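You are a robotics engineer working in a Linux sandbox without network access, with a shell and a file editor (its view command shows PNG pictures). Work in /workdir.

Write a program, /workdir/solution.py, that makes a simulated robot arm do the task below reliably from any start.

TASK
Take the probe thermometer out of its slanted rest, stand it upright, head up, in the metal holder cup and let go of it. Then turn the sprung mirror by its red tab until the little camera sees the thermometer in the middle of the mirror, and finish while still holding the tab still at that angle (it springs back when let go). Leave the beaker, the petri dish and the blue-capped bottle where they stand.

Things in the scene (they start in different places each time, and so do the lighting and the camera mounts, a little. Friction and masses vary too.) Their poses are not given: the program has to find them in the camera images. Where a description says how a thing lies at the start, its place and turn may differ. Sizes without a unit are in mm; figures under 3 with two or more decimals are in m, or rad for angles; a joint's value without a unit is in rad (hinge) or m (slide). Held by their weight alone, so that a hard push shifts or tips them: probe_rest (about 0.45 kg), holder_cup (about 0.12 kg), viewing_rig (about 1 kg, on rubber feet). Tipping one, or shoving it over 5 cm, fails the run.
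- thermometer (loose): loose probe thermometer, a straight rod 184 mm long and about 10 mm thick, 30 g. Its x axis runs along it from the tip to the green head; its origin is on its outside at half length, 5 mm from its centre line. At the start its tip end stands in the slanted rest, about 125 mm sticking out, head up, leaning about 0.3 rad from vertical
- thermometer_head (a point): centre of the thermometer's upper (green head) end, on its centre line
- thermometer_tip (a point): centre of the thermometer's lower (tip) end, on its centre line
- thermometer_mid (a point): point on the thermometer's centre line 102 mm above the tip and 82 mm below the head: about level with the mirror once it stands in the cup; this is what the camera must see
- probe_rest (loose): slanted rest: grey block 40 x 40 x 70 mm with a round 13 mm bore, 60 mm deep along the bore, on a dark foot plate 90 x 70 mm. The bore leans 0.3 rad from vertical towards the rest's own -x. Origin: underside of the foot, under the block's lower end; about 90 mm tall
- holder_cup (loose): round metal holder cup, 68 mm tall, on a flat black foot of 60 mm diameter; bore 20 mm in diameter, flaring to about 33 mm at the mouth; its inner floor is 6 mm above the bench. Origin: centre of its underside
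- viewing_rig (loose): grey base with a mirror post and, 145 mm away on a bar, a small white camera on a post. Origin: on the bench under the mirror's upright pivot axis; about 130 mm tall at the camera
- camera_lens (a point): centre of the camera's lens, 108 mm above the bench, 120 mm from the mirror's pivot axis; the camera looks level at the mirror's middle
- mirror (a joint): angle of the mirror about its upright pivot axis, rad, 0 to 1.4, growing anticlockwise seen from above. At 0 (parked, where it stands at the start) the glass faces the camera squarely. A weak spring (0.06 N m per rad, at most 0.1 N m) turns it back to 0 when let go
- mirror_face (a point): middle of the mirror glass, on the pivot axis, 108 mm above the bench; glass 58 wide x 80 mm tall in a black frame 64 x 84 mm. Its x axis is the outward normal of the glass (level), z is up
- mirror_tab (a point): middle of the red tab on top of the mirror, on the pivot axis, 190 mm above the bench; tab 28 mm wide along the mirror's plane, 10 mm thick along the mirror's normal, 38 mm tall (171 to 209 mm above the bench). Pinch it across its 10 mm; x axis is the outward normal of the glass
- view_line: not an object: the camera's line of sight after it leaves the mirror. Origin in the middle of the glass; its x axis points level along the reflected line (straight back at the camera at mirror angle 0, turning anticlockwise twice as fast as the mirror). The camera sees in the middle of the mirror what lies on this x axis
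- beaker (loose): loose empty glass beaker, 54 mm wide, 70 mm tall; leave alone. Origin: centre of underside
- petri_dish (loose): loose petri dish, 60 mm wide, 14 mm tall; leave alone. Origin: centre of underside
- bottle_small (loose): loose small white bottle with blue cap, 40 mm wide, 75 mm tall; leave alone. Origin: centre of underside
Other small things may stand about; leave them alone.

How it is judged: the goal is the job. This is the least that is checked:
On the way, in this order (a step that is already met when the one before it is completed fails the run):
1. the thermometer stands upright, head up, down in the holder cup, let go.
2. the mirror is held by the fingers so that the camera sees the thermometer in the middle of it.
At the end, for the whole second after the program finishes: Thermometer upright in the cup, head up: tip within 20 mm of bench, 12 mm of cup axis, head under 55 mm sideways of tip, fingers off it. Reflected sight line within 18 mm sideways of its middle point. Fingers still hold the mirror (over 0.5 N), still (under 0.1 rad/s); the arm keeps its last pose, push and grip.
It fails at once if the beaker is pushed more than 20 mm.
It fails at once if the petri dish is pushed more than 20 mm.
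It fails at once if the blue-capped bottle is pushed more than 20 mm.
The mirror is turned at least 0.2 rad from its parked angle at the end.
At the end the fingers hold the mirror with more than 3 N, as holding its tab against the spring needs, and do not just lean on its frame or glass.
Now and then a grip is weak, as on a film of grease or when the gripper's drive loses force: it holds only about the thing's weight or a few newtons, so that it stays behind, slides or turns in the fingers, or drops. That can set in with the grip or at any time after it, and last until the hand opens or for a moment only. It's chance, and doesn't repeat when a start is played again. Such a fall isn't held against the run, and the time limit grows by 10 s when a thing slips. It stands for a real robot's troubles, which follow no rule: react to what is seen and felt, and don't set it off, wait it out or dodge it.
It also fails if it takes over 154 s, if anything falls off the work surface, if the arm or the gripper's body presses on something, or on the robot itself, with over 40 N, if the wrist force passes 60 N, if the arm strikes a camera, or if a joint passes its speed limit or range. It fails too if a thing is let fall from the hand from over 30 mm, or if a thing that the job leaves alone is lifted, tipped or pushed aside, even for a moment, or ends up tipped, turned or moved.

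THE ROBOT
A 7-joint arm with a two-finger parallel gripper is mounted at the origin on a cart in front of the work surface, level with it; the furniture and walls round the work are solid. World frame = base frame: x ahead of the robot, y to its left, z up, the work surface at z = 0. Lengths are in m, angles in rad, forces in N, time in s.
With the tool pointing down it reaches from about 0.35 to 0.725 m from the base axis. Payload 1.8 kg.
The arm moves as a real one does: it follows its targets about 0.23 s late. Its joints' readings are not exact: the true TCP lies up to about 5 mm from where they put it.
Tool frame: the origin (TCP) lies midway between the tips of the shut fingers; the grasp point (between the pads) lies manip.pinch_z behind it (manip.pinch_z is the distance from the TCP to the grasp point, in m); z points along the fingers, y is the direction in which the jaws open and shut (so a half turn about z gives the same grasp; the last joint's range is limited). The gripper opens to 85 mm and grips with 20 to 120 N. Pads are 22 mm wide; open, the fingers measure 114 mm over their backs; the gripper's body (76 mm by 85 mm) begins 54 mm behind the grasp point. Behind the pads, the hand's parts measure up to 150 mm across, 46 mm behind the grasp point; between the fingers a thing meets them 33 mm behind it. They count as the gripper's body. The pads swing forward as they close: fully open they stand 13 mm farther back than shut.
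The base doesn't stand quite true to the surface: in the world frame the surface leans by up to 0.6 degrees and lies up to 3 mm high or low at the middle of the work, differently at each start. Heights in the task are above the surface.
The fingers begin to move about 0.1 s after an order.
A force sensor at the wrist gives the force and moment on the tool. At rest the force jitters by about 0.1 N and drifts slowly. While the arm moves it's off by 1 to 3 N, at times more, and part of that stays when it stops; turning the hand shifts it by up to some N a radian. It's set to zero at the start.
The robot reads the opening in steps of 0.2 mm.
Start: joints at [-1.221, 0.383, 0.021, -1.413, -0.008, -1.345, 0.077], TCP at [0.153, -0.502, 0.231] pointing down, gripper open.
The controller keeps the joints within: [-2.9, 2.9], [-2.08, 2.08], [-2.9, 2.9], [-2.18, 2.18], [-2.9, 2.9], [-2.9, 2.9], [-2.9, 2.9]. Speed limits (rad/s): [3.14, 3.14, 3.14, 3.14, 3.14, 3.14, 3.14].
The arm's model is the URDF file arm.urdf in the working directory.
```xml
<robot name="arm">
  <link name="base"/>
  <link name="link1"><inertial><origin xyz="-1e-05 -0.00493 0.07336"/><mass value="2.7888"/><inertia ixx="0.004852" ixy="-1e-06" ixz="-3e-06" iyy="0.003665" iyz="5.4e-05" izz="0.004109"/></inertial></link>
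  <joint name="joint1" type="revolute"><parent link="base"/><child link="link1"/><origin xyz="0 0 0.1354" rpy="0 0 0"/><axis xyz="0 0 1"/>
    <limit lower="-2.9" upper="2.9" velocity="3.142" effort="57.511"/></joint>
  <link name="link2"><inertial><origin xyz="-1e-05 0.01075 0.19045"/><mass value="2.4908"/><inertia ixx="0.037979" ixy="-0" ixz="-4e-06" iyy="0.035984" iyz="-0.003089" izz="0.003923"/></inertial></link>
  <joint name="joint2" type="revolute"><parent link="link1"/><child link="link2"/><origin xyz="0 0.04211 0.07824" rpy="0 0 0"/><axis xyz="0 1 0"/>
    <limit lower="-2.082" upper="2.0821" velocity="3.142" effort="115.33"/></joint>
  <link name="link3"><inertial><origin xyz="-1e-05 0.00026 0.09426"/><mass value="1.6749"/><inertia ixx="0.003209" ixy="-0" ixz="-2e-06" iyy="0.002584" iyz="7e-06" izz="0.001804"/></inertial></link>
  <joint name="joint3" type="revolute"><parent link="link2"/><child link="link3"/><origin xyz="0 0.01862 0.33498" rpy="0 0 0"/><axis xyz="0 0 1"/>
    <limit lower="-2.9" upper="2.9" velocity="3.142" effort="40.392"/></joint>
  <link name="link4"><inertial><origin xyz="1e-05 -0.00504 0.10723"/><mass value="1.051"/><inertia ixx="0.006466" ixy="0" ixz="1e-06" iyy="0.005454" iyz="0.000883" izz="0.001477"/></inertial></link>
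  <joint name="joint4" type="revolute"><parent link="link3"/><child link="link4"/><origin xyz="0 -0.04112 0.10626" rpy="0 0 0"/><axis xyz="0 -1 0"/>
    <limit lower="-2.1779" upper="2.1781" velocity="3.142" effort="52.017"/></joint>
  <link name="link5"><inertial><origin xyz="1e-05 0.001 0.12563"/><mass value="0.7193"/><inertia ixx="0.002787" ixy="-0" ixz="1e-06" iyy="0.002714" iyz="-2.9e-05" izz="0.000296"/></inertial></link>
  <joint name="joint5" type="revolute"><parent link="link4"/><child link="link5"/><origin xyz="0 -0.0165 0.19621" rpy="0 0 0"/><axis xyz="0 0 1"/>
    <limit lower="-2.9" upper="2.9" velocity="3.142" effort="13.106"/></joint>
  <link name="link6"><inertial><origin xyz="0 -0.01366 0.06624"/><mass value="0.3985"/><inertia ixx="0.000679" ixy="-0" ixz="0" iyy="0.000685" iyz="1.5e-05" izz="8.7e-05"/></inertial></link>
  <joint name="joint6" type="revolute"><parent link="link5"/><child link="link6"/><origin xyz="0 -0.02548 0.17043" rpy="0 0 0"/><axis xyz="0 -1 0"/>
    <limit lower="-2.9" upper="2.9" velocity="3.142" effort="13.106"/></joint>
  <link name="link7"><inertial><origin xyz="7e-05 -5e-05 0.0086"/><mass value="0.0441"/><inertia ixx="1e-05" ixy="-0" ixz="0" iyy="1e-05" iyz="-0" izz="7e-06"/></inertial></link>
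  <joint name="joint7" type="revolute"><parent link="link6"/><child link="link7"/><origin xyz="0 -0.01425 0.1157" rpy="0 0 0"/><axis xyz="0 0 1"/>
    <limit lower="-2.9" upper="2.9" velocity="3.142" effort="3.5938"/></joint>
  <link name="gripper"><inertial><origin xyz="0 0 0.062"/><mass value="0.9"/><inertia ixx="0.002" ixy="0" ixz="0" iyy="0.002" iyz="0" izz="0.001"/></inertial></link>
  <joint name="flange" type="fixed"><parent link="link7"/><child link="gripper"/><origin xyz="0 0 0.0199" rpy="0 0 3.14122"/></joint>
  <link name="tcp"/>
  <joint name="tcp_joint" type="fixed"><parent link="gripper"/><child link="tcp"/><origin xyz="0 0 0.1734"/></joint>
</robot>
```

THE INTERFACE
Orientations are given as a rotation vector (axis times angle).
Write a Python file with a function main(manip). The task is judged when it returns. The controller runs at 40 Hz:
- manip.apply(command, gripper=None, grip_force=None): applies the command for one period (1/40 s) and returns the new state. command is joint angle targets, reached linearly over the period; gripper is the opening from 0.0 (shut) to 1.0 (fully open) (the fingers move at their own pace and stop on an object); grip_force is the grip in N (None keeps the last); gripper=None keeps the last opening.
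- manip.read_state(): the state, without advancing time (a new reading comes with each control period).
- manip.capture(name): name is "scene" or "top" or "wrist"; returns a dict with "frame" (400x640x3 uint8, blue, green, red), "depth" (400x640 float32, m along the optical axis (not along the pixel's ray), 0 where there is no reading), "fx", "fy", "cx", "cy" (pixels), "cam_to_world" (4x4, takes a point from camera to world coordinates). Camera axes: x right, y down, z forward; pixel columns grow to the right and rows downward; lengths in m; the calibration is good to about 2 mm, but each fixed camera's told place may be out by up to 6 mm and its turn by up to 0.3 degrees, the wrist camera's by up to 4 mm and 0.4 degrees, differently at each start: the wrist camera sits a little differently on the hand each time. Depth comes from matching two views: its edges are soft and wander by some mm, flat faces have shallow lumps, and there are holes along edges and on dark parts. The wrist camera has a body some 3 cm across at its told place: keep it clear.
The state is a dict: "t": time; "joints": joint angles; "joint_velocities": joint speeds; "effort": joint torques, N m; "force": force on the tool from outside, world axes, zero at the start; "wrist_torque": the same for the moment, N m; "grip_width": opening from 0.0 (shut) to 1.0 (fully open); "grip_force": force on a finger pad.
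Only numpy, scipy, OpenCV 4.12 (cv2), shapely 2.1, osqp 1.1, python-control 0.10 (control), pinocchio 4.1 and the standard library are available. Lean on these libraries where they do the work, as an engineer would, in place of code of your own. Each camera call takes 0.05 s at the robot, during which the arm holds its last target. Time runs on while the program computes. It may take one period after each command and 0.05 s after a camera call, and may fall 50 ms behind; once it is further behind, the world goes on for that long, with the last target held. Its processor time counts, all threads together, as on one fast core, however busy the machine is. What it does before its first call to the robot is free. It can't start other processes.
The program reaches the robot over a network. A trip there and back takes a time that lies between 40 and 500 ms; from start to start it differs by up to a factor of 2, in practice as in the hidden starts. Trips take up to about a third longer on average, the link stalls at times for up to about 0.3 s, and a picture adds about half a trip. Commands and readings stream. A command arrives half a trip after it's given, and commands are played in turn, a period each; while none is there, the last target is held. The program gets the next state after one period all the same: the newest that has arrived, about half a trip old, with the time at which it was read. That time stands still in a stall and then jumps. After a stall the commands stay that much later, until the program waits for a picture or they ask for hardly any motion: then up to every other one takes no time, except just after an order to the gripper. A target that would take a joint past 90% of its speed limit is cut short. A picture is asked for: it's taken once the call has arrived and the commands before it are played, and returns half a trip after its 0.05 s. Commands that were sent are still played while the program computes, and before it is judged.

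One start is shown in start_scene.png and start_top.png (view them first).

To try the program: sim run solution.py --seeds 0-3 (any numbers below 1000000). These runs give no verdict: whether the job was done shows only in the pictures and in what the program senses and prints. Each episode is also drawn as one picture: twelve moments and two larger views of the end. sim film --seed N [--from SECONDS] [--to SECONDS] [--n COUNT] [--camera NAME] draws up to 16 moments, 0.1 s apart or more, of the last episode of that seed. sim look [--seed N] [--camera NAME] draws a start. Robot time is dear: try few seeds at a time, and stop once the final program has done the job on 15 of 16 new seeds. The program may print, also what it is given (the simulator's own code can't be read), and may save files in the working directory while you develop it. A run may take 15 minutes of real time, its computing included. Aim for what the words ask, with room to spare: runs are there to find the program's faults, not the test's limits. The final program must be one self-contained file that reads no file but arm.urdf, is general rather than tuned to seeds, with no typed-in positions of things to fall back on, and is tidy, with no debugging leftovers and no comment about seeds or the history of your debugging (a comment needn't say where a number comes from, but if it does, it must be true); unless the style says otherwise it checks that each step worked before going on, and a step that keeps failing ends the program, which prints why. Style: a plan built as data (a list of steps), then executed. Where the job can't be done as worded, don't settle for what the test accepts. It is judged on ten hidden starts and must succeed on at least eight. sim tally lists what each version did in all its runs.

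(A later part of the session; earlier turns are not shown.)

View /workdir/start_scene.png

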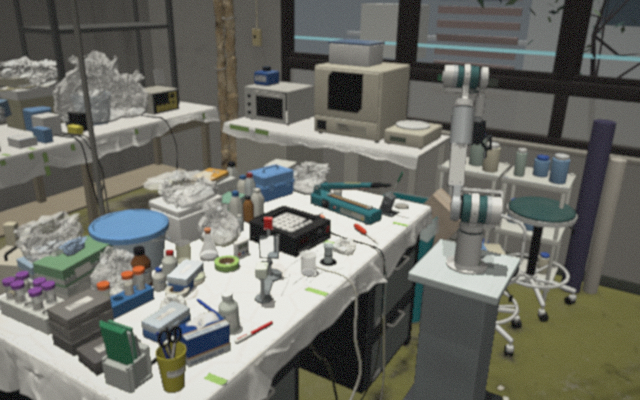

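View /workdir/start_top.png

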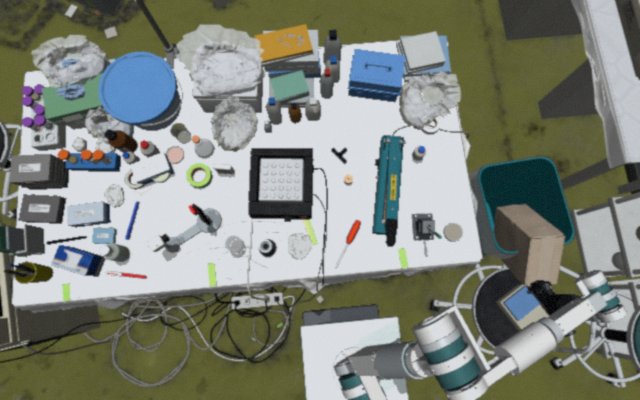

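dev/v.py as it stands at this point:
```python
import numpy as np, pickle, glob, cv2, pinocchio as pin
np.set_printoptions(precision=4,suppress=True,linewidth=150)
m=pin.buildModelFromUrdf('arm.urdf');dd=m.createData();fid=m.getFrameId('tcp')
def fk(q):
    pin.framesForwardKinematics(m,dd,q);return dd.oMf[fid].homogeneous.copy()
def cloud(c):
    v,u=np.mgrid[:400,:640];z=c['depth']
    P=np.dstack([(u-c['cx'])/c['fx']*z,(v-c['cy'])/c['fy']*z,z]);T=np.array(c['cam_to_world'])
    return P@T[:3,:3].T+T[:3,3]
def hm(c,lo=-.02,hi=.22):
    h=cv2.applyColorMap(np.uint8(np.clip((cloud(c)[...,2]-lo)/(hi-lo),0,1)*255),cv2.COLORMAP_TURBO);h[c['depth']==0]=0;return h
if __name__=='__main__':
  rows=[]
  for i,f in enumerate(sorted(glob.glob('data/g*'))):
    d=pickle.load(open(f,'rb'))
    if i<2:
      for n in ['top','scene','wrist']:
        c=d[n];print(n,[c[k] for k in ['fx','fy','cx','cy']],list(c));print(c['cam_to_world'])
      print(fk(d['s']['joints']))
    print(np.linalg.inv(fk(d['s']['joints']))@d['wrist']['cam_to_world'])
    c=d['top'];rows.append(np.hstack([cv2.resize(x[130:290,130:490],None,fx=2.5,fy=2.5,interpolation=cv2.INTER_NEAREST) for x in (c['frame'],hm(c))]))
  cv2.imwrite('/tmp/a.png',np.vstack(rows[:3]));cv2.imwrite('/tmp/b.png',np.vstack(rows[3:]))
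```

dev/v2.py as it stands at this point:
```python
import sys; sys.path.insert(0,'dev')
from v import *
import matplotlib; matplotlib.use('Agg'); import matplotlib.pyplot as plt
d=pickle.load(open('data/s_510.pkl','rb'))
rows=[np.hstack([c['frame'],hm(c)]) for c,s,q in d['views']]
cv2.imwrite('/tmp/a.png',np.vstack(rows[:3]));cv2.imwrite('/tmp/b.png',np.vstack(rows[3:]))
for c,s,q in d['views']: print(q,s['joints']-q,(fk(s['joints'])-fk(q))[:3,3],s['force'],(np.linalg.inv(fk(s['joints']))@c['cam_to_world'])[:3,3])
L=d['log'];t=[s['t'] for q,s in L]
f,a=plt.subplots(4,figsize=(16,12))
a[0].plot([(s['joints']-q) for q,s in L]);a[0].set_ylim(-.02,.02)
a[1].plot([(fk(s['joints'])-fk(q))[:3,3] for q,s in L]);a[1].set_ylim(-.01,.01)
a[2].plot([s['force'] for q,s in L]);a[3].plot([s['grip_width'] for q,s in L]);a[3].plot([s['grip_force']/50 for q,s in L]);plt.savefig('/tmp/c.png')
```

```bash
cd /workdir; cat > solution.py <<'E'
"""Stand the probe thermometer in the holder cup, then hold the mirror so that the rig's camera sees it.

The job is the list PLAN at the end of this file. Each step acts and checks its result; when a check
fails, the step's remedy is run and the plan goes back to an earlier step. The top camera gives rough
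places and a height map, the wrist camera gives the measurements that the arm acts on.
Lengths are in m, angles in rad, forces in N.
"""
from dataclasses import dataclass
from typing import Callable, Optional

import cv2
import numpy as np
import pinocchio as pin
from scipy import ndimage, optimize
from scipy.spatial.transform import Rotation

RATE = 40
UP = np.array([0.0, 0.0, 1.0])

# Arm and hand
JOINT_MAX = np.array([2.8, 2.0, 2.8, -0.15, 2.8, 2.1, 2.85])
JOINT_MIN = -np.array([2.8, 2.0, 2.8, 2.12, 2.8, 2.1, 2.85])
JOINT_SPEED = np.array([0.7, 0.6, 0.7, 0.8, 1.0, 1.0, 1.6])
REACH = 0.74
STROKE = 0.085
PAD_HALF_WIDTH = 0.011
FINGER_BALLS = [(0, s * y, z, r) for s in (-1, 1)
                for y, z, r in ((0.022, -0.014, 0.012), (0.032, -0.040, 0.012), (0.047, -0.072, 0.030))]
BODY_BALLS = [(0, 0, -0.115, 0.055), (0, 0, -0.170, 0.055), (0.065, -0.014, -0.143, 0.030)]

# Things
ROD_LENGTH, ROD_RADIUS, ROD_MID = 0.184, 0.005, 0.082
GREEN_LENGTH = 0.048
REST_HEIGHT, BORE_DEPTH = 0.090, 0.060
CUP_HEIGHT, CUP_FLOOR, CUP_RIM_RADIUS = 0.068, 0.006, 0.0165
TAB_TOP, TAB_MIDDLE, TAB_THICKNESS = 0.209, 0.190, 0.010
RIG_CAMERA_TOP, RIG_CAMERA_DISTANCE = 0.126, 0.150
MIRROR_RANGE = (0.2, 1.4)

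# Choices
GRIP_BELOW_HEAD = 0.024
ROD_GRIP, TAB_GRIP = 40.0, 60.0
APPROACH_OPENING = 0.032
RELEASE_GAP = 0.003


class StepFailed(Exception):
    """A step's check found that it did not work."""


def require(condition, why):
    if not condition:
        raise StepFailed(why)


# ---------------------------------------------------------------- geometry

def unit(v):
    return v / np.linalg.norm(v)


def heading(v):
    return np.arctan2(v[1], v[0])


def level(angle):
    return np.array([np.cos(angle), np.sin(angle), 0.0])


def wrap(angle):
    return (angle + np.pi) % (2 * np.pi) - np.pi


def make_pose(rotation, position):
    pose = np.eye(4)
    pose[:3, :3], pose[:3, 3] = rotation, position
    return pose


def down_pose(position, yaw):
    """Tool pointing down, its x axis (the wrist camera's side) heading along yaw."""
    return make_pose(Rotation.from_euler("ZX", [yaw, np.pi]).as_matrix(), position)


def shifted(pose, shift):
    return make_pose(pose[:3, :3], pose[:3, 3] + shift)


def transform(pose, points):
    return points @ pose[:3, :3].T + pose[:3, 3]


def level_distance(points, centre):
    return np.linalg.norm(points[..., :2] - centre[:2], axis=-1)


def line_coordinates(points, origin, direction):
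    """Distance of the points along the line and away from it."""
    along = (points - origin) @ direction
    return along, np.linalg.norm(points - origin - along[..., None] * direction, axis=-1)


def fit_line(points):
    """Point and direction of a line through the points, with little weight on strays."""
    line = cv2.fitLine(np.float32(points * 1000), cv2.DIST_FAIR, 0, 0.01, 0.001).ravel().astype(float)
    return line[3:] / 1000, line[:3]


@dataclass
class Rod:
    """The thermometer's centre line: its head end and the direction from there to the tip."""
    head: np.ndarray
    axis: np.ndarray

    def point(self, distance):
        return self.head + np.multiply.outer(distance, self.axis)

    def moved(self, pose):
        return Rod(transform(pose, self.head), pose[:3, :3] @ self.axis)

    @property
    def tip(self):
        return self.point(ROD_LENGTH)

    @property
    def lean(self):
        return np.arccos(np.clip(-self.axis[2], -1, 1))


# ---------------------------------------------------------------- seeing

class View:
    """One picture, with a world point and colour classes for each pixel."""

    def __init__(self, shot, correction=np.zeros(3)):
        depth = shot["depth"]
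        camera = np.asarray(shot["cam_to_world"])
        rows, columns = np.indices(depth.shape)
        rays = np.dstack([(columns - shot["cx"]) / shot["fx"], (rows - shot["cy"]) / shot["fy"],
                          np.ones(depth.shape)])
        self.eye = camera[:3, 3] + correction
        self.rays = rays @ camera[:3, :3].T
        self.points = self.eye + self.rays * depth[..., None]
        self.valid = depth > 0
        hue, saturation, self.brightness = cv2.split(cv2.cvtColor(shot["frame"], cv2.COLOR_BGR2HSV))
        self.red = ((hue < 8) | (hue > 172)) & (saturation > 140) & (self.brightness > 45)
        self.green = (hue > 62) & (hue < 86) & (saturation > 85) & (self.brightness > 30)

    def bench_height(self, place):
        heights = self.points[self.valid & (level_distance(self.points, place) < 0.13), 2]
        heights = heights[np.abs(heights) < 0.02]
        require(len(heights) > 500, "the bench is not in view")
        middle = np.median(heights)
        return np.median(heights[np.abs(heights - middle) < 0.004])

    def at_height(self, pixels, height):
        """Where the pixels' mean ray meets a level plane."""
        ray = self.rays[pixels].mean(axis=0)
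        return self.eye + ray * (height - self.eye[2]) / ray[2]


def blobs(mask, least):
    """The mask's connected patches of at least `least` pixels, largest first."""
    count, labels, stats, _ = cv2.connectedComponentsWithStats(mask.astype(np.uint8))
    order = sorted(range(1, count), key=lambda i: -stats[i, cv2.CC_STAT_AREA])
    return [labels == i for i in order if stats[i, cv2.CC_STAT_AREA] >= least]


class BenchMap:
    """Heights and brightness on a level grid, made from the top camera's picture."""
    CELL, HALF = 0.005, 0.9

    def __init__(self, view, arm_line):
        size = round(2 * self.HALF / self.CELL)
        keep = view.valid & (np.abs(view.points[..., :2]).max(axis=-1) < self.HALF - self.CELL)
        keep &= view.points[..., 2] > -0.03
        points, brightness = view.points[keep], view.brightness[keep]
        off_arm = np.min([np.linalg.norm(points - p, axis=1) for p in arm_line], axis=0) > 0.15
        points, brightness = points[off_arm], brightness[off_arm]
        bench = (np.abs(points[:, 2]) < 0.012) & (level_distance(points, np.zeros(2)) > 0.3)
        design = np.c_[points[:, :2], np.ones(len(points))]
        plane = np.linalg.lstsq(design[bench], points[bench, 2], rcond=None)[0]
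        heights = points[:, 2] - design @ plane
        order = np.argsort(heights)
        cells = self.cells(points[order])
        self.height, self.shade = np.full((2, size, size), np.nan, np.float32)
        self.height[cells] = heights[order]
        self.shade[cells] = brightness[order] / np.median(brightness[bench])
        self.places = np.dstack(np.indices((size, size))) * self.CELL - self.HALF
        self.solid = np.nan_to_num(self.height, nan=-0.3)
        self.grown = {}

    def cells(self, points):
        index = np.round((points[..., :2] + self.HALF) / self.CELL).astype(int)
        index = np.clip(index, 0, round(2 * self.HALF / self.CELL) - 1)
        return index[..., 0], index[..., 1]

    def radii(self, outer):
        n = int(outer / self.CELL)
        return np.hypot(*np.mgrid[-n:n + 1, -n:n + 1]) * self.CELL

    def share(self, mask, inner, outer):
        """Share of the seen cells in a ring round each cell that lie in the mask."""
        radii = self.radii(outer)
        ring = np.float32((radii >= inner) & (radii <= outer))
        seen = cv2.filter2D(np.float32(np.isfinite(self.height)), -1, ring)
        return cv2.filter2D(np.float32(mask), -1, ring) / np.maximum(seen, 0.5 * ring.sum())

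    def dark_footed(self, heights, radius, foot_radius, shade):
        """Places of free-standing things of this size on a dark foot, likeliest first."""
        score = (self.share((self.height > heights[0]) & (self.height < heights[1]), 0, radius)
                 * self.share(self.height < 0.03, foot_radius - 0.005, foot_radius + 0.007)
                 * self.share(self.shade < shade, 0, foot_radius))
        score[level_distance(self.places, np.zeros(2)) > REACH] = 0
        peaks = (score == ndimage.maximum_filter(score, 15)) & (score > 0.01)
        return [np.r_[p, 0.0] for p in self.places[peaks][np.argsort(-score[peaks])[:3]]]

    def set_column(self, centre, radius, height):
        self.solid[level_distance(self.places, centre) < radius] = height
        self.grown.clear()

    def cap(self, centre, radius, height):
        inside = level_distance(self.places, centre) < radius
        self.solid[inside] = np.minimum(self.solid[inside], height)
        self.grown.clear()

    def clearance(self, balls):
        """Least height of any ball (x, y, z, radius) over what stands on the bench."""
        least = np.inf
        for radius in np.unique(balls[:, 3]):
            if radius not in self.grown:
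                radii = self.radii(radius)
                dome = np.sqrt(np.maximum(radius ** 2 - radii ** 2, 0))
                self.grown[radius] = ndimage.grey_dilation(self.solid, footprint=radii <= radius, structure=dome)
            centres = balls[balls[:, 3] == radius]
            least = min(least, (centres[:, 2] - self.grown[radius][self.cells(centres)]).min())
        return least


def spot_rig(view, bench_map):
    """Rough places of the tab and the rig's camera: a red patch on a tall thing, and a low box beside it."""
    box = bench_map.share(np.abs(bench_map.height - RIG_CAMERA_TOP + 0.004) < 0.012, 0, 0.015)
    box *= bench_map.share(bench_map.height < 0.05, 0.04, 0.05)
    found = []
    for patch in blobs(view.red, 6):
        tab = view.at_height(patch, TAB_MIDDLE + 0.005)
        if np.hypot(*tab[:2]) > REACH + 0.02:
            continue
        away = level_distance(bench_map.places, tab)
        near_box = box * (np.abs(away - RIG_CAMERA_DISTANCE) < 0.025)
        if np.sum((away < 0.035) & (bench_map.height > 0.115)) >= 2 and near_box.max() > 0.3:
            camera = bench_map.places[near_box > 0.9 * near_box.max()].mean(axis=0)
            found.append((near_box.max(), tab, np.r_[camera, RIG_CAMERA_TOP]))
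    require(found, "the mirror rig is not in the top picture")
    return max(found, key=lambda item: item[0])[1:]


def spot_new_green(view, earlier):
    """Places within reach where something green shows that was not in the earlier picture."""
    fresh = view.green & ~ndimage.binary_dilation(earlier.green, iterations=1) & view.valid
    places = [np.median(view.points[patch], axis=0) for patch in blobs(fresh, 3)]
    return [p for p in places if np.hypot(*p[:2]) < REACH + 0.05 and -0.02 < p[2] < 0.25][:3]


def see_cup(view, guess):
    """Centre of the cup's underside, from a circle fitted to its rim."""
    bench = view.bench_height(guess)
    height = view.points[..., 2] - bench
    rim = view.points[view.valid & (np.abs(height - CUP_HEIGHT + 0.002) < 0.005)][:, :2]
    centre = guess[:2]
    for gate in (0.032, 0.024, 0.022):
        near = rim[level_distance(rim, centre) < gate]
        require(len(near) > 60, "no cup rim where the cup should be")
        fit = optimize.least_squares(lambda c: level_distance(near, c) - CUP_RIM_RADIUS,
                                     np.median(near, axis=0), loss="cauchy", f_scale=0.002)
        centre = fit.x
    sectors = np.unique(np.floor(heading((near - centre).T) * 6 / np.pi))
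    require(np.median(np.abs(fit.fun)) < 0.003 and len(sectors) >= 9, "the rim is not the cup's")
    return np.r_[centre, bench]


def centre_line(points, eye, towards):
    """Line through the middle of the rod, given points on the side of it that faces the camera."""
    origin, axis = fit_line(points)
    axis *= np.sign(axis @ towards)
    sight = origin - eye
    return origin + 0.7 * ROD_RADIUS * unit(sight - (sight @ axis) * axis), axis


def see_rod(view, guess):
    """The free thermometer near a place: the green head gives a line, which is followed along the stem."""
    near = view.valid & (level_distance(view.points, guess) < 0.13)
    near &= (view.points[..., 2] > view.bench_height(guess) + 0.003) & (view.points[..., 2] < 0.225)
    cloud = view.points[near]
    for patch in blobs(view.green & near, 30)[:4]:
        green = view.points[patch]
        origin, axis = fit_line(green)
        along, away = line_coordinates(green, origin, axis)
        if np.median(away) > ROD_RADIUS or (away < 0.006).sum() < 25:
            continue
        low, high = np.percentile(along[away < 0.006], [1, 99])
        if not 0.025 < high - low < GREEN_LENGTH + 0.015:
            continue
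        along, away = line_coordinates(cloud, origin, axis)
        ahead, behind = (np.sum((away < 0.008) & (s > 0.005) & (s < 0.05)) for s in (along - high, low - along))
        head, axis = (origin + low * axis, axis) if ahead > behind else (origin + high * axis, -axis)
        for length in (0.07, 0.09, 0.105):
            along, away = line_coordinates(cloud, head, axis)
            inside = (away < 0.007) & (along > 0.004) & (along < length)
            origin, direction = fit_line(cloud[inside])
            axis = direction * np.sign(direction @ axis)
            head = origin + ((head - origin) @ axis) * axis
        if np.sum(along[inside] > GREEN_LENGTH + 0.015) < 15:
            continue
        origin, axis = centre_line(cloud[inside], view.eye, axis)
        along, away = line_coordinates(green, origin, axis)
        return Rod(origin + np.percentile(along[away < 0.008], 1.5) * axis, axis)
    raise StepFailed("the thermometer is not in view")


def see_held_rod(view, tool, expected):
    """The thermometer in the tool's frame: the stem gives its line, the end of the green its place on it."""
    to_tool = np.linalg.inv(tool)
    cloud, eye = transform(to_tool, view.points[view.valid]), transform(to_tool, view.eye)
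    pinch = expected.point(GRIP_BELOW_HEAD)
    reach = np.linalg.norm(cloud - pinch, axis=1)
    cloud = cloud[(np.abs(cloud[:, 1]) < 0.010) & (reach > 0.028) & (reach < 0.090)
                  & ((cloud - pinch) @ expected.axis > 0.015)]
    require(len(cloud) > 60, "no thermometer below the fingers")
    origin, axis = fit_line(cloud)
    cloud = cloud[line_coordinates(cloud, origin, axis)[1] < 0.006]
    require(len(cloud) > 60, "no straight stem below the fingers")
    origin, axis = centre_line(cloud, eye, expected.axis)

    rays = view.rays[view.green] @ tool[:3, :3]
    across = rays - np.outer(rays @ axis, axis)
    offset = origin - eye - ((origin - eye) @ axis) * axis
    spread = np.linalg.norm(across, axis=1)
    nearest = across @ offset / spread
    miss = np.sqrt(np.maximum(offset @ offset - nearest ** 2, 0))
    hits = eye + rays * ((nearest - 0.9 * ROD_RADIUS) / spread)[:, None]
    along = ((hits - origin) @ axis)[(miss < 0.6 * ROD_RADIUS) & (np.linalg.norm(hits - pinch, axis=1) < 0.08)]
    require(len(along) > 15, "the green head is not between the fingers")
    return Rod(origin + (np.percentile(along, 98) - GREEN_LENGTH) * axis, axis)


def top_face_centre(points, direction):
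    """Middle of the highest face in a cloud of points on an upright box that is lined up with a direction."""
    top = np.percentile(points[:, 2], 95)
    face = points[points[:, 2] > top - 0.003]
    axes = np.array([direction, np.cross(UP, direction)])
    return np.percentile(face @ axes.T, [4, 96], axis=0).mean(axis=0) @ axes + top * UP


def see_tab(view, guess, normal):
    near = view.valid & view.red & (level_distance(view.points, guess) < 0.04)
    near &= np.abs(view.points[..., 2] - TAB_TOP) < 0.025
    require(near.sum() > 80, "the red tab is not in view")
    return top_face_centre(view.points[near], normal)


def see_rig_camera(view, guess, normal):
    near = view.valid & (level_distance(view.points, guess) < 0.045)
    near &= np.abs(view.points[..., 2] - RIG_CAMERA_TOP) < 0.02
    patches = blobs(near, 200)
    require(patches, "the rig's camera is not in view")
    return top_face_centre(view.points[patches[0]], normal)


# ---------------------------------------------------------------- moving

class Arm:
    """Kinematics, streamed motion and the hand."""

    def __init__(self, manip):
        self.manip = manip
        self.model = pin.buildModelFromUrdf("arm.urdf")
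        self.data = self.model.createData()
        self.tcp = self.model.getFrameId("tcp")
        self.state = manip.read_state()
        self.joints = np.array(self.state["joints"])
        self.camera_offset = np.zeros(3)

    def forward(self, joints):
        pin.framesForwardKinematics(self.model, self.data, joints)
        return self.data.oMf[self.tcp].homogeneous.copy()

    @property
    def pose(self):
        return self.forward(self.joints)

    @property
    def opening(self):
        return self.state["grip_width"] * STROKE

    def skeleton(self, joints, first_joint=1):
        """Points along the arm, from a joint to the last one."""
        self.forward(joints)
        origins = [self.data.oMi[i].translation.copy() for i in range(first_joint, 8)]
        return np.vstack([np.linspace(a, b, 4) for a, b in zip(origins, origins[1:])])

    def balls(self, joints, rod=None):
        """Balls (x, y, z, radius) that cover the forearm, the hand and a held rod."""
        balls = np.array(FINGER_BALLS + BODY_BALLS)
        if rod is not None:
            balls = np.vstack([balls, np.c_[rod.point(np.linspace(0, ROD_LENGTH - 0.012, 10)), np.full(10, 0.012)]])
        balls[:, :3] = transform(self.forward(joints), balls[:, :3])
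        links = self.skeleton(joints, first_joint=4)
        return np.vstack([balls, np.c_[links, np.full(len(links), 0.055)]])

    def inverse(self, pose, start, centring=0.0):
        """Joint angles near `start` for a pose, or None. `centring` draws the elbow upright."""
        joints = np.clip(start, JOINT_MIN, JOINT_MAX)
        for turn in range(80):
            now = self.forward(joints)
            error = np.r_[pose[:3, 3] - now[:3, 3], pin.log3(pose[:3, :3] @ now[:3, :3].T)]
            pull = centring if turn < 15 else 0.0
            if np.linalg.norm(error) < 2e-5 and not pull:
                return joints
            jacobian = pin.computeFrameJacobian(self.model, self.data, joints, self.tcp, pin.LOCAL_WORLD_ALIGNED)
            wish = jacobian.T @ error
            jacobian = jacobian * ~(((joints >= JOINT_MAX) & (wish > 0)) | ((joints <= JOINT_MIN) & (wish < 0)))
            solver = jacobian.T @ np.linalg.inv(jacobian @ jacobian.T + 1e-4 * np.eye(6))
            drift = -pull * joints[2] * np.eye(7)[2]
            step = solver @ (error - jacobian @ drift) + drift
            joints = np.clip(joints + step * 0.3 / max(0.3, np.abs(step).max()), JOINT_MIN, JOINT_MAX)
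        return None

    def posture(self, pose):
        """Elbow-up joint angles for a pose, or None."""
        azimuth = heading(pose[:3, 3] - 0.3 * pose[:3, 2])
        joints = np.array([azimuth, 0.55, 0.0, -1.1, 0.0, -1.5, 0.0])
        x_axis = self.forward(joints)[:3, 0]
        untilt = Rotation.align_vectors(-UP, pose[:3, 2])[0]
        joints[6] = wrap(heading(x_axis) - heading(untilt.apply(pose[:3, 0])))
        return self.inverse(pose, joints, centring=0.3)

    def line(self, start, pose, count):
        """Joint angles along a smooth straight move of the tool, or None."""
        origin = self.forward(start)
        turn = pin.log3(pose[:3, :3] @ origin[:3, :3].T)
        path = [start]
        for share in (1 - np.cos(np.linspace(0, np.pi, count + 1)[1:])) / 2:
            between = make_pose(pin.exp3(share * turn) @ origin[:3, :3],
                                origin[:3, 3] + share * (pose[:3, 3] - origin[:3, 3]))
            joints = self.inverse(between, path[-1])
            if joints is None:
                return None
            path.append(joints)
        return np.array(path[1:])

    def send(self, joints, **hand):
        self.joints = joints
        self.state = self.manip.apply(joints, **hand)

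    def pause(self, seconds):
        """Hold still; returns the mean force on the tool meanwhile."""
        forces = []
        for _ in range(round(seconds * RATE)):
            self.send(self.joints)
            forces.append(self.state["force"])
        return np.mean(forces, axis=0)

    def play(self, path, force_limit):
        """Stream a path and wait for the arm to arrive. On meeting a force, back off and return False."""
        calm, trail = np.array(self.state["force"]), [self.joints]
        for index, joints in enumerate(np.vstack([path, np.tile(path[-1], (2 * RATE, 1))])):
            self.send(joints)
            trail.append(joints)
            if np.linalg.norm(self.state["force"] - calm) > force_limit:
                reached = np.argmin(np.linalg.norm(np.array(trail) - self.state["joints"], axis=1))
                for retreat in trail[max(reached - 4, 0):][::-2]:
                    self.send(retreat)
                self.pause(0.8)
                return False
            if index >= len(path) and np.abs(self.state["joints"] - joints).max() < 0.002:
                break
        return True

    def glide(self, pose, speed, force_limit=15.0):
        """Move the tool straight to a pose; False if it meets something."""
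        now = self.pose
        seconds = max(np.linalg.norm(pose[:3, 3] - now[:3, 3]) / speed,
                      np.linalg.norm(pin.log3(pose[:3, :3] @ now[:3, :3].T)) / 0.4, 0.3)
        path = self.line(self.joints, pose, round(seconds * RATE))
        require(path is not None, "the move is out of reach")
        require(np.all(np.abs(np.diff(path, axis=0)) * RATE < 2.5), "the move is too near the arm's limits")
        return self.play(path, force_limit)

    def move(self, pose, speed, force_limit=15.0):
        require(self.glide(pose, speed, force_limit), "the hand met something on its way")

    def hand(self, opening, force=None):
        """Order an opening and wait until the fingers have stopped."""
        before = self.opening
        self.send(self.joints, gripper=opening / STROKE, grip_force=force)
        widths, ordered = [], self.state["t"]
        while self.state["t"] < ordered + 2.5 and abs(self.opening - opening) > 0.0015:
            self.send(self.joints)
            widths.append((self.state["t"], self.opening))
            recent = [width for t, width in widths if t > self.state["t"] - 0.3]
            if abs(self.opening - before) > 0.002 and len(recent) > 5 and np.ptp(recent) < 0.0003:
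                break

    def look(self):
        self.pause(0.1)
        return View(self.manip.capture("wrist"), self.pose[:3, :3] @ self.camera_offset)


def rounded_path(corners):
    """Joint path through the corners within the speed limits, with its ends and corners smoothed."""
    legs = [np.linspace(a, b, 2 + int(RATE * np.max(np.abs(b - a) / JOINT_SPEED)))[1:]
            for a, b in zip(corners, corners[1:])]
    padded = np.vstack([np.tile(corners[0], (13, 1)), *legs, np.tile(corners[-1], (13, 1))])
    window = np.hanning(25)
    return ndimage.convolve1d(padded, window / window.sum(), axis=0, mode="nearest")


# ---------------------------------------------------------------- the job

class Job:
    """What is known so far, and the actions that the plan is made of."""

    def __init__(self, manip):
        self.manip = manip
        self.arm = Arm(manip)
        self.home = self.arm.joints.copy()
        self.first_view = self.map = None
        self.cup_guesses, self.rod_guesses = [], []
        self.cup = self.tab = self.rig_camera = None
        self.rod = None     # in the world, as last seen free
        self.held = None    # in the tool's frame, while gripped
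        self.bench_at_rod = 0.0
        self.grasp_pose = self.pinch_pose = None
        self.pinch_width = None
        self.standing = False

    # Getting about

    def clearance(self, path):
        return self.map.clearance(np.vstack([self.arm.balls(joints, self.held) for joints in path]))

    def raised(self, joints, height):
        """The same hand attitude with the TCP at least this high, drawn in as far as reach demands."""
        pose = self.arm.forward(joints)
        pose[2, 3] = max(pose[2, 3], height)
        for _ in range(8):
            result = self.arm.inverse(pose, joints)
            if result is not None:
                return result
            pose = shifted(pose, -0.02 * level(heading(pose[:3, 3])))
        return joints

    def route(self, goal):
        """The lowest way to the goal that clears the things on the bench, or None."""
        start = self.arm.joints
        margin = min(0.025, self.clearance([start]) - 0.003, self.clearance([goal]) - 0.003)
        for height in (0.0, *np.arange(0.24, 0.50, 0.03)):
            path = rounded_path([start, self.raised(start, height), self.raised(goal, height), goal])
            if self.clearance(path[::2]) > margin:
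                return path
        return None

    def travel(self, goal):
        require(goal is not None, "the pose is out of reach")
        path = self.route(goal)
        require(path is not None, "no clear way over the bench")
        require(self.arm.play(path, 20.0), "the arm met something on its way")

    def look_from(self, position, side):
        """Picture from above a place, with the wrist camera turned `side` from straight outwards."""
        azimuth = heading(position)
        for inwards in np.arange(0, 0.2, 0.02):
            goal = self.arm.posture(down_pose(position - inwards * level(azimuth), azimuth + side))
            if goal is not None and goal[3] < -0.3 and self.clearance([goal]) > 0.015:
                self.travel(goal)
                return self.arm.look()
        raise StepFailed("no pose to look from")

    def look_both_ways(self, position):
        """Two pictures half a turn of the hand apart; errors in the camera's mount cancel in their mean."""
        first = np.pi / 2 if self.arm.joints[6] < 0 else -np.pi / 2
        for side in (first, -first):
            yield self.look_from(position, side)

    def rise(self, height):
        """Take the empty hand straight up."""
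        self.arm.move(shifted(self.arm.pose, max(height - self.arm.pose[2, 3], 0) * UP), 0.08)

    # Finding things

    def survey(self):
        self.first_view = View(self.manip.capture("top"))
        hand = self.arm.pose[:3, 3] + np.outer([0, 0.08], UP)
        self.map = BenchMap(self.first_view, np.vstack([self.arm.skeleton(self.home), hand]))
        self.cup_guesses = self.map.dark_footed((0.038, CUP_HEIGHT + 0.007), 0.011, 0.031, 0.3)
        self.rod_guesses = self.map.dark_footed((0.060, REST_HEIGHT + 0.03), 0.016, 0.045, 0.55)
        require(self.cup_guesses, "the cup is not in the top picture")
        require(self.rod_guesses, "the slanted rest is not in the top picture")
        self.tab, self.rig_camera = spot_rig(self.first_view, self.map)
        self.map.set_column(self.tab, 0.02, TAB_TOP)
        self.map.set_column(self.rod_guesses[0], 0.06, 0.2)

    def measure_cup(self):
        """Measure the cup, and from the two pictures' difference the wrist camera's sideways offset."""
        guess = self.cup_guesses[0]
        self.cup_guesses = self.cup_guesses[1:] + [guess]
        first, second = (see_cup(view, guess) for view in self.look_both_ways(guess + 0.17 * UP))
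        require(level_distance(first, second) < 0.018, "the two sights of the cup disagree")
        self.cup = (first + second) / 2
        self.arm.camera_offset = self.arm.pose[:3, :3].T @ (self.cup - second) * [1, 1, 0]
        print(f"cup at {self.cup.round(4)}, camera offset {self.arm.camera_offset.round(4)}")

    def sight_rod(self, view, guess):
        self.rod = see_rod(view, guess)
        self.bench_at_rod = view.bench_height(self.rod.head)
        self.standing = self.stands_in_cup(self.rod)
        print(f"thermometer head at {self.rod.head.round(4)}, leaning {self.rod.lean:.2f}")

    def stands_in_cup(self, rod):
        return (level_distance(rod.tip, self.cup) < 0.012 and rod.tip[2] - self.cup[2] < 0.02
                and level_distance(rod.head, rod.tip) < 0.055 and rod.axis[2] < 0)

    def find_rod(self):
        """Look where the thermometer is thought to be; with no such place left, search the top picture."""
        if not self.rod_guesses:
            self.travel(self.home)
            self.rod_guesses = spot_new_green(View(self.manip.capture("top")), self.first_view)
            require(self.rod_guesses, "the thermometer is nowhere within reach")
        guess = self.rod_guesses.pop(0)
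        self.sight_rod(self.look_from(guess * [1, 1, 0] + 0.25 * UP, 0.0), guess)

    # The thermometer

    def grasps(self):
        """Grasps near the head, jaws level, fingers as nearly along the rod as the bench allows."""
        rod = self.rod
        outwards = level(heading(rod.axis if rod.lean > 0.05 else rod.head))
        for tilt in (min(rod.lean, 0.4), 0.2, 0.0):
            z_axis = np.sin(tilt) * outwards - np.cos(tilt) * UP
            x_axis = np.cos(tilt) * outwards + np.sin(tilt) * UP
            tcp = rod.point(GRIP_BELOW_HEAD) + self.manip.pinch_z * z_axis
            lowest = self.bench_at_rod + 0.0015 + PAD_HALF_WIDTH * np.sin(tilt)
            tcp -= max(lowest - tcp[2], 0) / np.cos(tilt) * z_axis
            for flip in (1, -1) if rod.lean < 0.4 else (1,):
                yield make_pose(np.c_[flip * x_axis, np.cross(z_axis, flip * x_axis), z_axis], tcp)

    def reach_rod(self):
        """Go to just above the thermometer, look again, and put the open fingers round it."""
        for grasp in self.grasps():
            above = self.arm.posture(shifted(grasp, -0.065 * grasp[:3, 2]))
            if above is not None and self.arm.line(above, grasp, 5) is not None:
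                break
        else:
            raise StepFailed("the thermometer is out of reach")
        self.arm.send(self.arm.joints, gripper=APPROACH_OPENING / STROKE)
        self.travel(above)
        self.sight_rod(self.arm.look(), self.rod.head)
        turn_to = self.arm.pose[:3, :3]
        self.grasp_pose = max(self.grasps(), key=lambda pose: np.trace(turn_to.T @ pose[:3, :3]))
        self.arm.move(shifted(self.grasp_pose, -0.05 * self.grasp_pose[:3, 2]), 0.05)
        self.arm.move(self.grasp_pose, 0.04, 6.0)

    def rod_is_gripped(self):
        return 0.006 < self.arm.opening < 0.014

    def grip_rod(self):
        self.arm.hand(0.0, ROD_GRIP)
        require(self.rod_is_gripped(), "the fingers did not close on the thermometer")
        self.held = self.rod.moved(np.linalg.inv(self.arm.pose))
        self.check_hold()
        self.map.cap(self.rod.point(0.1), 0.09, REST_HEIGHT)

    def check_hold(self):
        """Measure the thermometer in the hand; returns how far it has slid since it was last measured."""
        require(self.rod_is_gripped(), "the thermometer has left the fingers")
        before, self.held = self.held, see_held_rod(self.arm.look(), self.arm.pose, self.held)
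        slid = (self.held.head - before.head) @ self.held.axis
        print(f"held: head {self.held.head.round(4)} tip {self.held.tip.round(4)} slid {slid:.4f}")
        return slid

    def draw_rod(self):
        """Draw the thermometer out along its own line, checking half way that it comes along."""
        out = -self.rod.axis if self.rod.lean < 0.6 else UP
        self.arm.move(shifted(self.arm.pose, 0.025 * out), 0.04)
        require(self.check_hold() < 0.005, "the thermometer stays behind")
        self.arm.move(shifted(self.arm.pose, (BORE_DEPTH - 0.025 + 0.025) * out), 0.08)

    def upright_pose(self, tip_height, yaw):
        """Tool pose that holds the thermometer upright on the cup's axis."""
        rotation = down_pose(np.zeros(3), yaw)[:3, :3] @ Rotation.align_vectors(UP, self.held.axis)[0].as_matrix()
        return make_pose(rotation, self.cup + tip_height * UP - rotation @ self.held.tip)

    def carry_rod(self):
        """Bring the thermometer upright over the cup, with the hand turned where it has room to go down."""
        choices = []
        for yaw in np.arange(0, 2 * np.pi, np.pi / 12):
            over = self.arm.posture(self.upright_pose(CUP_HEIGHT + 0.03, yaw))
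            descent = None if over is None else self.arm.line(over, self.upright_pose(CUP_FLOOR, yaw), 3)
            if descent is not None:
                room = self.map.clearance(self.arm.balls(descent[-1]))
                choices.append((np.abs(over - self.arm.joints).sum() - 100 * min(room, 0.05), room, yaw, over))
        choices = [choice for choice in choices if choice[1] > 0.01]
        require(choices, "no room to stand the thermometer in the cup")
        _, _, self.cup_yaw, over = min(choices, key=lambda choice: choice[0])
        self.travel(over)
        self.check_hold()

    def lower_rod(self):
        self.arm.move(self.upright_pose(CUP_HEIGHT + 0.012, self.cup_yaw), 0.05)
        self.arm.move(self.upright_pose(CUP_FLOOR + 0.022, self.cup_yaw), 0.04, 5.0)
        self.check_hold()
        self.arm.glide(self.upright_pose(CUP_FLOOR + RELEASE_GAP, self.cup_yaw), 0.02, 5.0)

    def release_rod(self):
        self.held = None
        self.arm.hand(STROKE)
        require(self.arm.opening > 0.07, "the hand did not open")
        self.arm.pause(0.4)
        self.arm.move(shifted(self.arm.pose, -0.06 * self.arm.pose[:3, 2]), 0.06)
        self.map.set_column(self.cup, 0.045, CUP_FLOOR + ROD_LENGTH)
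        self.rod_guesses = [self.cup]

    def measure_standing_rod(self):
        sights = [see_rod(view, self.cup) for view in self.look_both_ways(self.cup + 0.235 * UP)]
        self.rod = Rod(np.mean([rod.head for rod in sights], axis=0), unit(sum(rod.axis for rod in sights)))
        middles = [rod.point(ROD_MID) for rod in sights]
        print(f"standing: middles {np.round(middles, 4)}, lean {self.rod.lean:.2f}, "
              f"tip off by {(self.rod.tip - self.cup).round(4)}")
        self.standing = self.stands_in_cup(self.rod)
        require(self.standing, "the thermometer does not stand in the cup")
        require(level_distance(*middles) < 0.008, "the two sights of the thermometer disagree")

    def let_rod_go(self):
        """Remedy at the pick: go back to where the thermometer was taken, and open the hand there."""
        if self.held is not None:
            self.arm.glide(self.grasp_pose, 0.03, 5.0)
        self.held = None
        self.arm.hand(APPROACH_OPENING)
        self.arm.glide(shifted(self.arm.pose, -0.065 * self.arm.pose[:3, 2]), 0.08)
        self.rod_guesses = [self.rod.head]

    def accept_drop(self):
        """Remedy on the way: if the thermometer has fallen, free the hand to fetch it again."""
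        if not self.rod_is_gripped():
            self.held = None
            self.arm.hand(STROKE)
            self.rise(0.24)
            self.rod_guesses = [self.cup] if level_distance(self.arm.pose[:3, 3], self.cup) < 0.03 else []

    # The mirror

    def measure_rig(self):
        normal = level(heading(self.rig_camera - self.tab))
        sights = [(see_tab(view, self.tab, normal), see_rig_camera(view, self.rig_camera, normal))
                  for view in self.look_both_ways(self.tab * [1, 1, 0] + 0.035 * normal + 0.26 * UP)]
        print(f"rig sights {np.round(sights, 4)}")
        require(np.linalg.norm(np.subtract(*sights), axis=1).max() < 0.01, "the two sights of the rig disagree")
        tab, camera = np.mean(sights, axis=0)
        require(abs(level_distance(tab, camera) - RIG_CAMERA_DISTANCE) < 0.02, "that is not the rig's shape")
        self.tab, self.rig_camera = tab, camera
        require(MIRROR_RANGE[0] < self.mirror_angle() < MIRROR_RANGE[1], "the mirror cannot show the cup")

    def mirror_angle(self):
        """Turn from parked at which the mirror's normal halves the angle between camera and thermometer."""
        to_camera, to_rod = self.rig_camera - self.tab, self.rod.point(ROD_MID) - self.tab
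        return (heading(to_rod) - heading(to_camera)) % (2 * np.pi) / 2

    def tab_pose(self, yaw):
        return down_pose(self.tab - (TAB_TOP - TAB_MIDDLE - 0.002 + self.manip.pinch_z) * UP, yaw)

    def pinch_tab(self):
        along_tab = heading(self.rig_camera - self.tab) + np.pi / 2
        self.pinch_yaw = min((along_tab, along_tab + np.pi),
                             key=lambda yaw: abs(wrap(yaw + self.mirror_angle() / 2 - heading(self.tab))))
        pinch = self.tab_pose(self.pinch_yaw)
        self.arm.send(self.arm.joints, gripper=APPROACH_OPENING / STROKE)
        self.travel(self.arm.posture(shifted(pinch, 0.055 * UP)))
        print("tab again", see_tab(self.arm.look(), self.tab, level(along_tab)).round(4), self.tab.round(4))
        self.arm.move(pinch, 0.05, 6.0)
        calm = self.arm.pause(0.3)
        self.arm.hand(0.0, TAB_GRIP)
        print("pinch force", pinch[:3, :3].T @ (self.arm.pause(0.3) - calm))
        self.pinch_width = self.arm.opening
        self.check_pinch()

    def check_pinch(self):
        print(f"pinch width {self.arm.opening:.4f} force {self.arm.state['grip_force']:.1f}")
        require(abs(self.arm.opening - TAB_THICKNESS) < 0.003, "the fingers are not on the tab")
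        require(self.arm.opening < self.pinch_width + 0.0005, "the tab has turned in the fingers")
        require(self.arm.state["grip_force"] > TAB_GRIP / 4, "the grip on the tab is weak")

    def turn_mirror(self):
        print(f"turning the mirror by {self.mirror_angle():.3f}")
        self.arm.move(self.tab_pose(self.pinch_yaw + self.mirror_angle()), 0.05)
        self.check_pinch()

    def hold_mirror(self):
        self.arm.look()
        self.arm.pause(0.3)
        self.check_pinch()

    def park_mirror(self):
        """Remedy at the mirror: turn it back, let go of it and lift the hand off."""
        if self.arm.pose[2, 3] < self.tab[2]:
            if self.arm.opening < 2 * TAB_THICKNESS:
                self.arm.glide(self.tab_pose(self.pinch_yaw), 0.05)
            self.arm.hand(APPROACH_OPENING)
            self.rise(self.tab[2] + 0.02)


# ---------------------------------------------------------------- the plan

@dataclass(frozen=True)
class Step:
    name: str
    action: Callable                    # raises StepFailed if its check fails
    remedy: Optional[Callable] = None   # run after a failure
    back_to: Optional[str] = None       # where to go on after a failure; None repeats the step
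    tries: int = 3
    wanted: Callable = lambda job: True


def not_standing(job):
    return not job.standing


def to_be_fetched(job):
    return not job.standing and job.held is None


PLAN = [
    Step("survey the bench", Job.survey),
    Step("measure the cup", Job.measure_cup),
    Step("find the thermometer", Job.find_rod, tries=6, wanted=to_be_fetched),
    Step("reach the thermometer", Job.reach_rod, Job.let_rod_go, "find the thermometer", wanted=to_be_fetched),
    Step("grip the thermometer", Job.grip_rod, Job.let_rod_go, "find the thermometer", wanted=to_be_fetched),
    Step("draw it out", Job.draw_rod, Job.let_rod_go, "find the thermometer", tries=4, wanted=not_standing),
    Step("carry it to the cup", Job.carry_rod, Job.accept_drop, "find the thermometer", wanted=not_standing),
    Step("lower it into the cup", Job.lower_rod, Job.accept_drop, "find the thermometer", wanted=not_standing),
    Step("let go of it", Job.release_rod, wanted=not_standing),
    Step("see it stand", Job.measure_standing_rod, back_to="find the thermometer"),
    Step("measure the rig", Job.measure_rig),
    Step("pinch the tab", Job.pinch_tab, Job.park_mirror, "measure the rig"),
    Step("turn the mirror", Job.turn_mirror, Job.park_mirror, "measure the rig"),
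    Step("hold the mirror", Job.hold_mirror, Job.park_mirror, "measure the rig"),
]


def execute(plan, job):
    names = [step.name for step in plan]
    failures = dict.fromkeys(names, 0)
    index = 0
    while index < len(plan):
        step = plan[index]
        try:
            if step.wanted(job):
                print(f"{job.arm.state['t']:5.1f} s  {step.name}")
                step.action(job)
            index += 1
        except StepFailed as why:
            failures[step.name] += 1
            print(f"'{step.name}' failed: {why}")
            require(failures[step.name] < step.tries, f"'{step.name}' keeps failing: {why}")
            if step.remedy:
                step.remedy(job)
            index = names.index(step.back_to or step.name)


def main(manip):
    try:
        execute(PLAN, Job(manip))
        print("Done: the thermometer stands in the cup and the mirror is held on it.")
    except StepFailed as why:
        print(f"Giving up: {why}")
E
cat > dev/rec.py <<'E'
import pickle, time, os, types, sys, traceback, numpy as np
S=types.ModuleType('S'); sys.modules['S']=S; exec(compile(open('/workdir/solution.py').read(),'solution.py','exec'),S.__dict__)
class Rec:
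    def __init__(s,m): s.m=m; s.pinch_z=m.pinch_z; s.log=[]; s.shots=[]
    def read_state(s): return s.m.read_state()
    def apply(s,q,gripper=None,grip_force=None):
        st=s.m.apply(q,gripper,grip_force); s.log.append((np.array(q),gripper,st)); return st
    def capture(s,n):
        c=s.m.capture(n); s.shots.append((n,c,s.m.read_state(),s.log[-1][0] if s.log else None)); return c
def main(manip,R=Rec):
    r=R(manip)
    try: S.main(r)
    except Exception: traceback.print_exc()
    name='data/r%d.pkl'%(int(time.time()*10)%1000000); print(name, 'end', manip.read_state()['t'])
    pickle.dump(dict(log=r.log,shots=r.shots),open(name,'wb'))
E
cat > dev/t.py <<'E'
import sys,time; sys.path[:0]=['dev','.']
from v import *
import solution as S
class M:
    pinch_z=.0187
    def __init__(s,d): s.d=d
    def read_state(s): return s.d['s']
    def capture(s,n): return s.d[n]
for f in sorted(glob.glob('data/g*')):
    j=S.Job(M(pickle.load(open(f,'rb'))));t=time.time();j.survey();t1=time.time()
    print(np.array(j.cup_guesses)[:,:2].ravel(),'|',np.array(j.rod_guesses)[:,:2].ravel(),'|',j.tab,j.rig_camera,'%.2f'%(t1-t))
    g=j.arm.posture(S.down_pose(j.cup_guesses[0]+.17*S.UP,S.heading(j.cup_guesses[0])-np.pi/2));p=j.route(g);print('  ',g,len(p),j.clearance(p),j.clearance([g]),time.time()-t1)
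d=pickle.load(open('data/s_510.pkl','rb'));rest,cup,mir=d['pos']
for i,(c,s,q) in enumerate(d['views']):
    t=time.time();v=S.View(c)
    if i<3: print(S.see_rod(v,rest))
    if i in(3,4,6): print(S.see_cup(v,cup))
    if i in(5,6): n=S.level(2.1);print(S.see_tab(v,mir,n),S.see_rig_camera(v,np.array([.5,.53,0]),n))
    print(time.time()-t)
E
OMP_NUM_THREADS=1 python3 dev/t.py
```

```text
[0.725 0.085 0.635 0.29  0.49  0.18 ] | [ 0.625 -0.29   0.715 -0.19   0.515  0.115] | [0.5209 0.4242 0.195 ] [0.415  0.5486 0.126 ] 0.24
   [ 0.1642  0.963   0.01   -0.5699 -0.0082 -1.6086  1.624 ] 125 0.058228883983480306 0.08462346078150526 0.09981822967529297
[0.5   0.17  0.73  0.08  0.6   0.285] | [ 0.465 -0.325  0.52   0.11   0.545  0.27 ] | [0.5298 0.4159 0.195 ] [0.4308 0.5371 0.126 ] 0.22
   [ 0.4002  0.4356 -0.0045 -1.5116  0.002  -1.1943  1.6389] 128 0.041834857102388434 0.062386855177760825 0.15544772148132324
[0.735 0.08  0.5   0.17  0.595 0.29 ] | [ 0.51  -0.37   0.545  0.28   0.725  0.1  ] | [0.5861 0.3957 0.195 ] [0.5055 0.5282 0.126 ] 0.23
   [ 0.1552  1.0051  0.0117 -0.4854 -0.0099 -1.6511  1.6235] 144 0.06775138090746402 0.083251253337179 0.1559767723083496
[0.73  0.09  0.385 0.285 0.675 0.285] | [ 0.525 -0.36   0.53   0.11   0.54   0.265] | [0.5036 0.4063 0.195 ] [0.4386 0.5538 0.126 ] 0.23
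   [ 0.1697  0.9872  0.011  -0.5214 -0.0092 -1.6329  1.6237] 126 0.06379414897919483 0.07955439971778158 0.1496901512145996
[0.5  0.12 0.73 0.08 0.5  0.18] | [ 0.57  -0.34   0.52   0.115  0.535  0.27 ] | [0.4887 0.4228 0.195 ] [0.402 0.559 0.126] 0.18
   [ 0.3105  0.4064 -0.0051 -1.5564  0.0022 -1.1788  1.6406] 116 0.027382782820007168 0.08290503410223249 0.09426760673522949
[0.49  0.17  0.535 0.295 0.725 0.08 ] | [ 0.565 -0.305  0.52   0.11   0.535  0.27 ] | [0.5348 0.4067 0.195 ] [0.435  0.5279 0.126 ] 0.19
   [ 0.4081  0.4157 -0.0049 -1.5422  0.0021 -1.1837  1.64  ] 122 0.03529433236198373 0.08347571321362288 0.09611105918884277
Rod(head=array([ 0.465 , -0.3266,  0.1971]), axis=array([ 0.3013, -0.2015, -0.932 ]))
0.04132390022277832
Rod(head=array([ 0.4619, -0.3259,  0.1953]), axis=array([ 0.2746, -0.2211, -0.9358]))
0.050702571868896484
Rod(head=array([ 0.462, -0.33 ,  0.195]), axis=array([ 0.2908, -0.2298, -0.9288]))
0.03397011756896973
[0.4546 0.2393 0.0031]
0.029049158096313477
[0.4589 0.2335 0.0032]
0.027871131896972656
[0.577  0.3938 0.2134] [0.4981 0.5311 0.1331]
0.028256654739379883
[0.4561 0.239  0.003 ]
[0.5744 0.399  0.2138] [0.4947 0.5367 0.1329]
0.04848527908325195
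```

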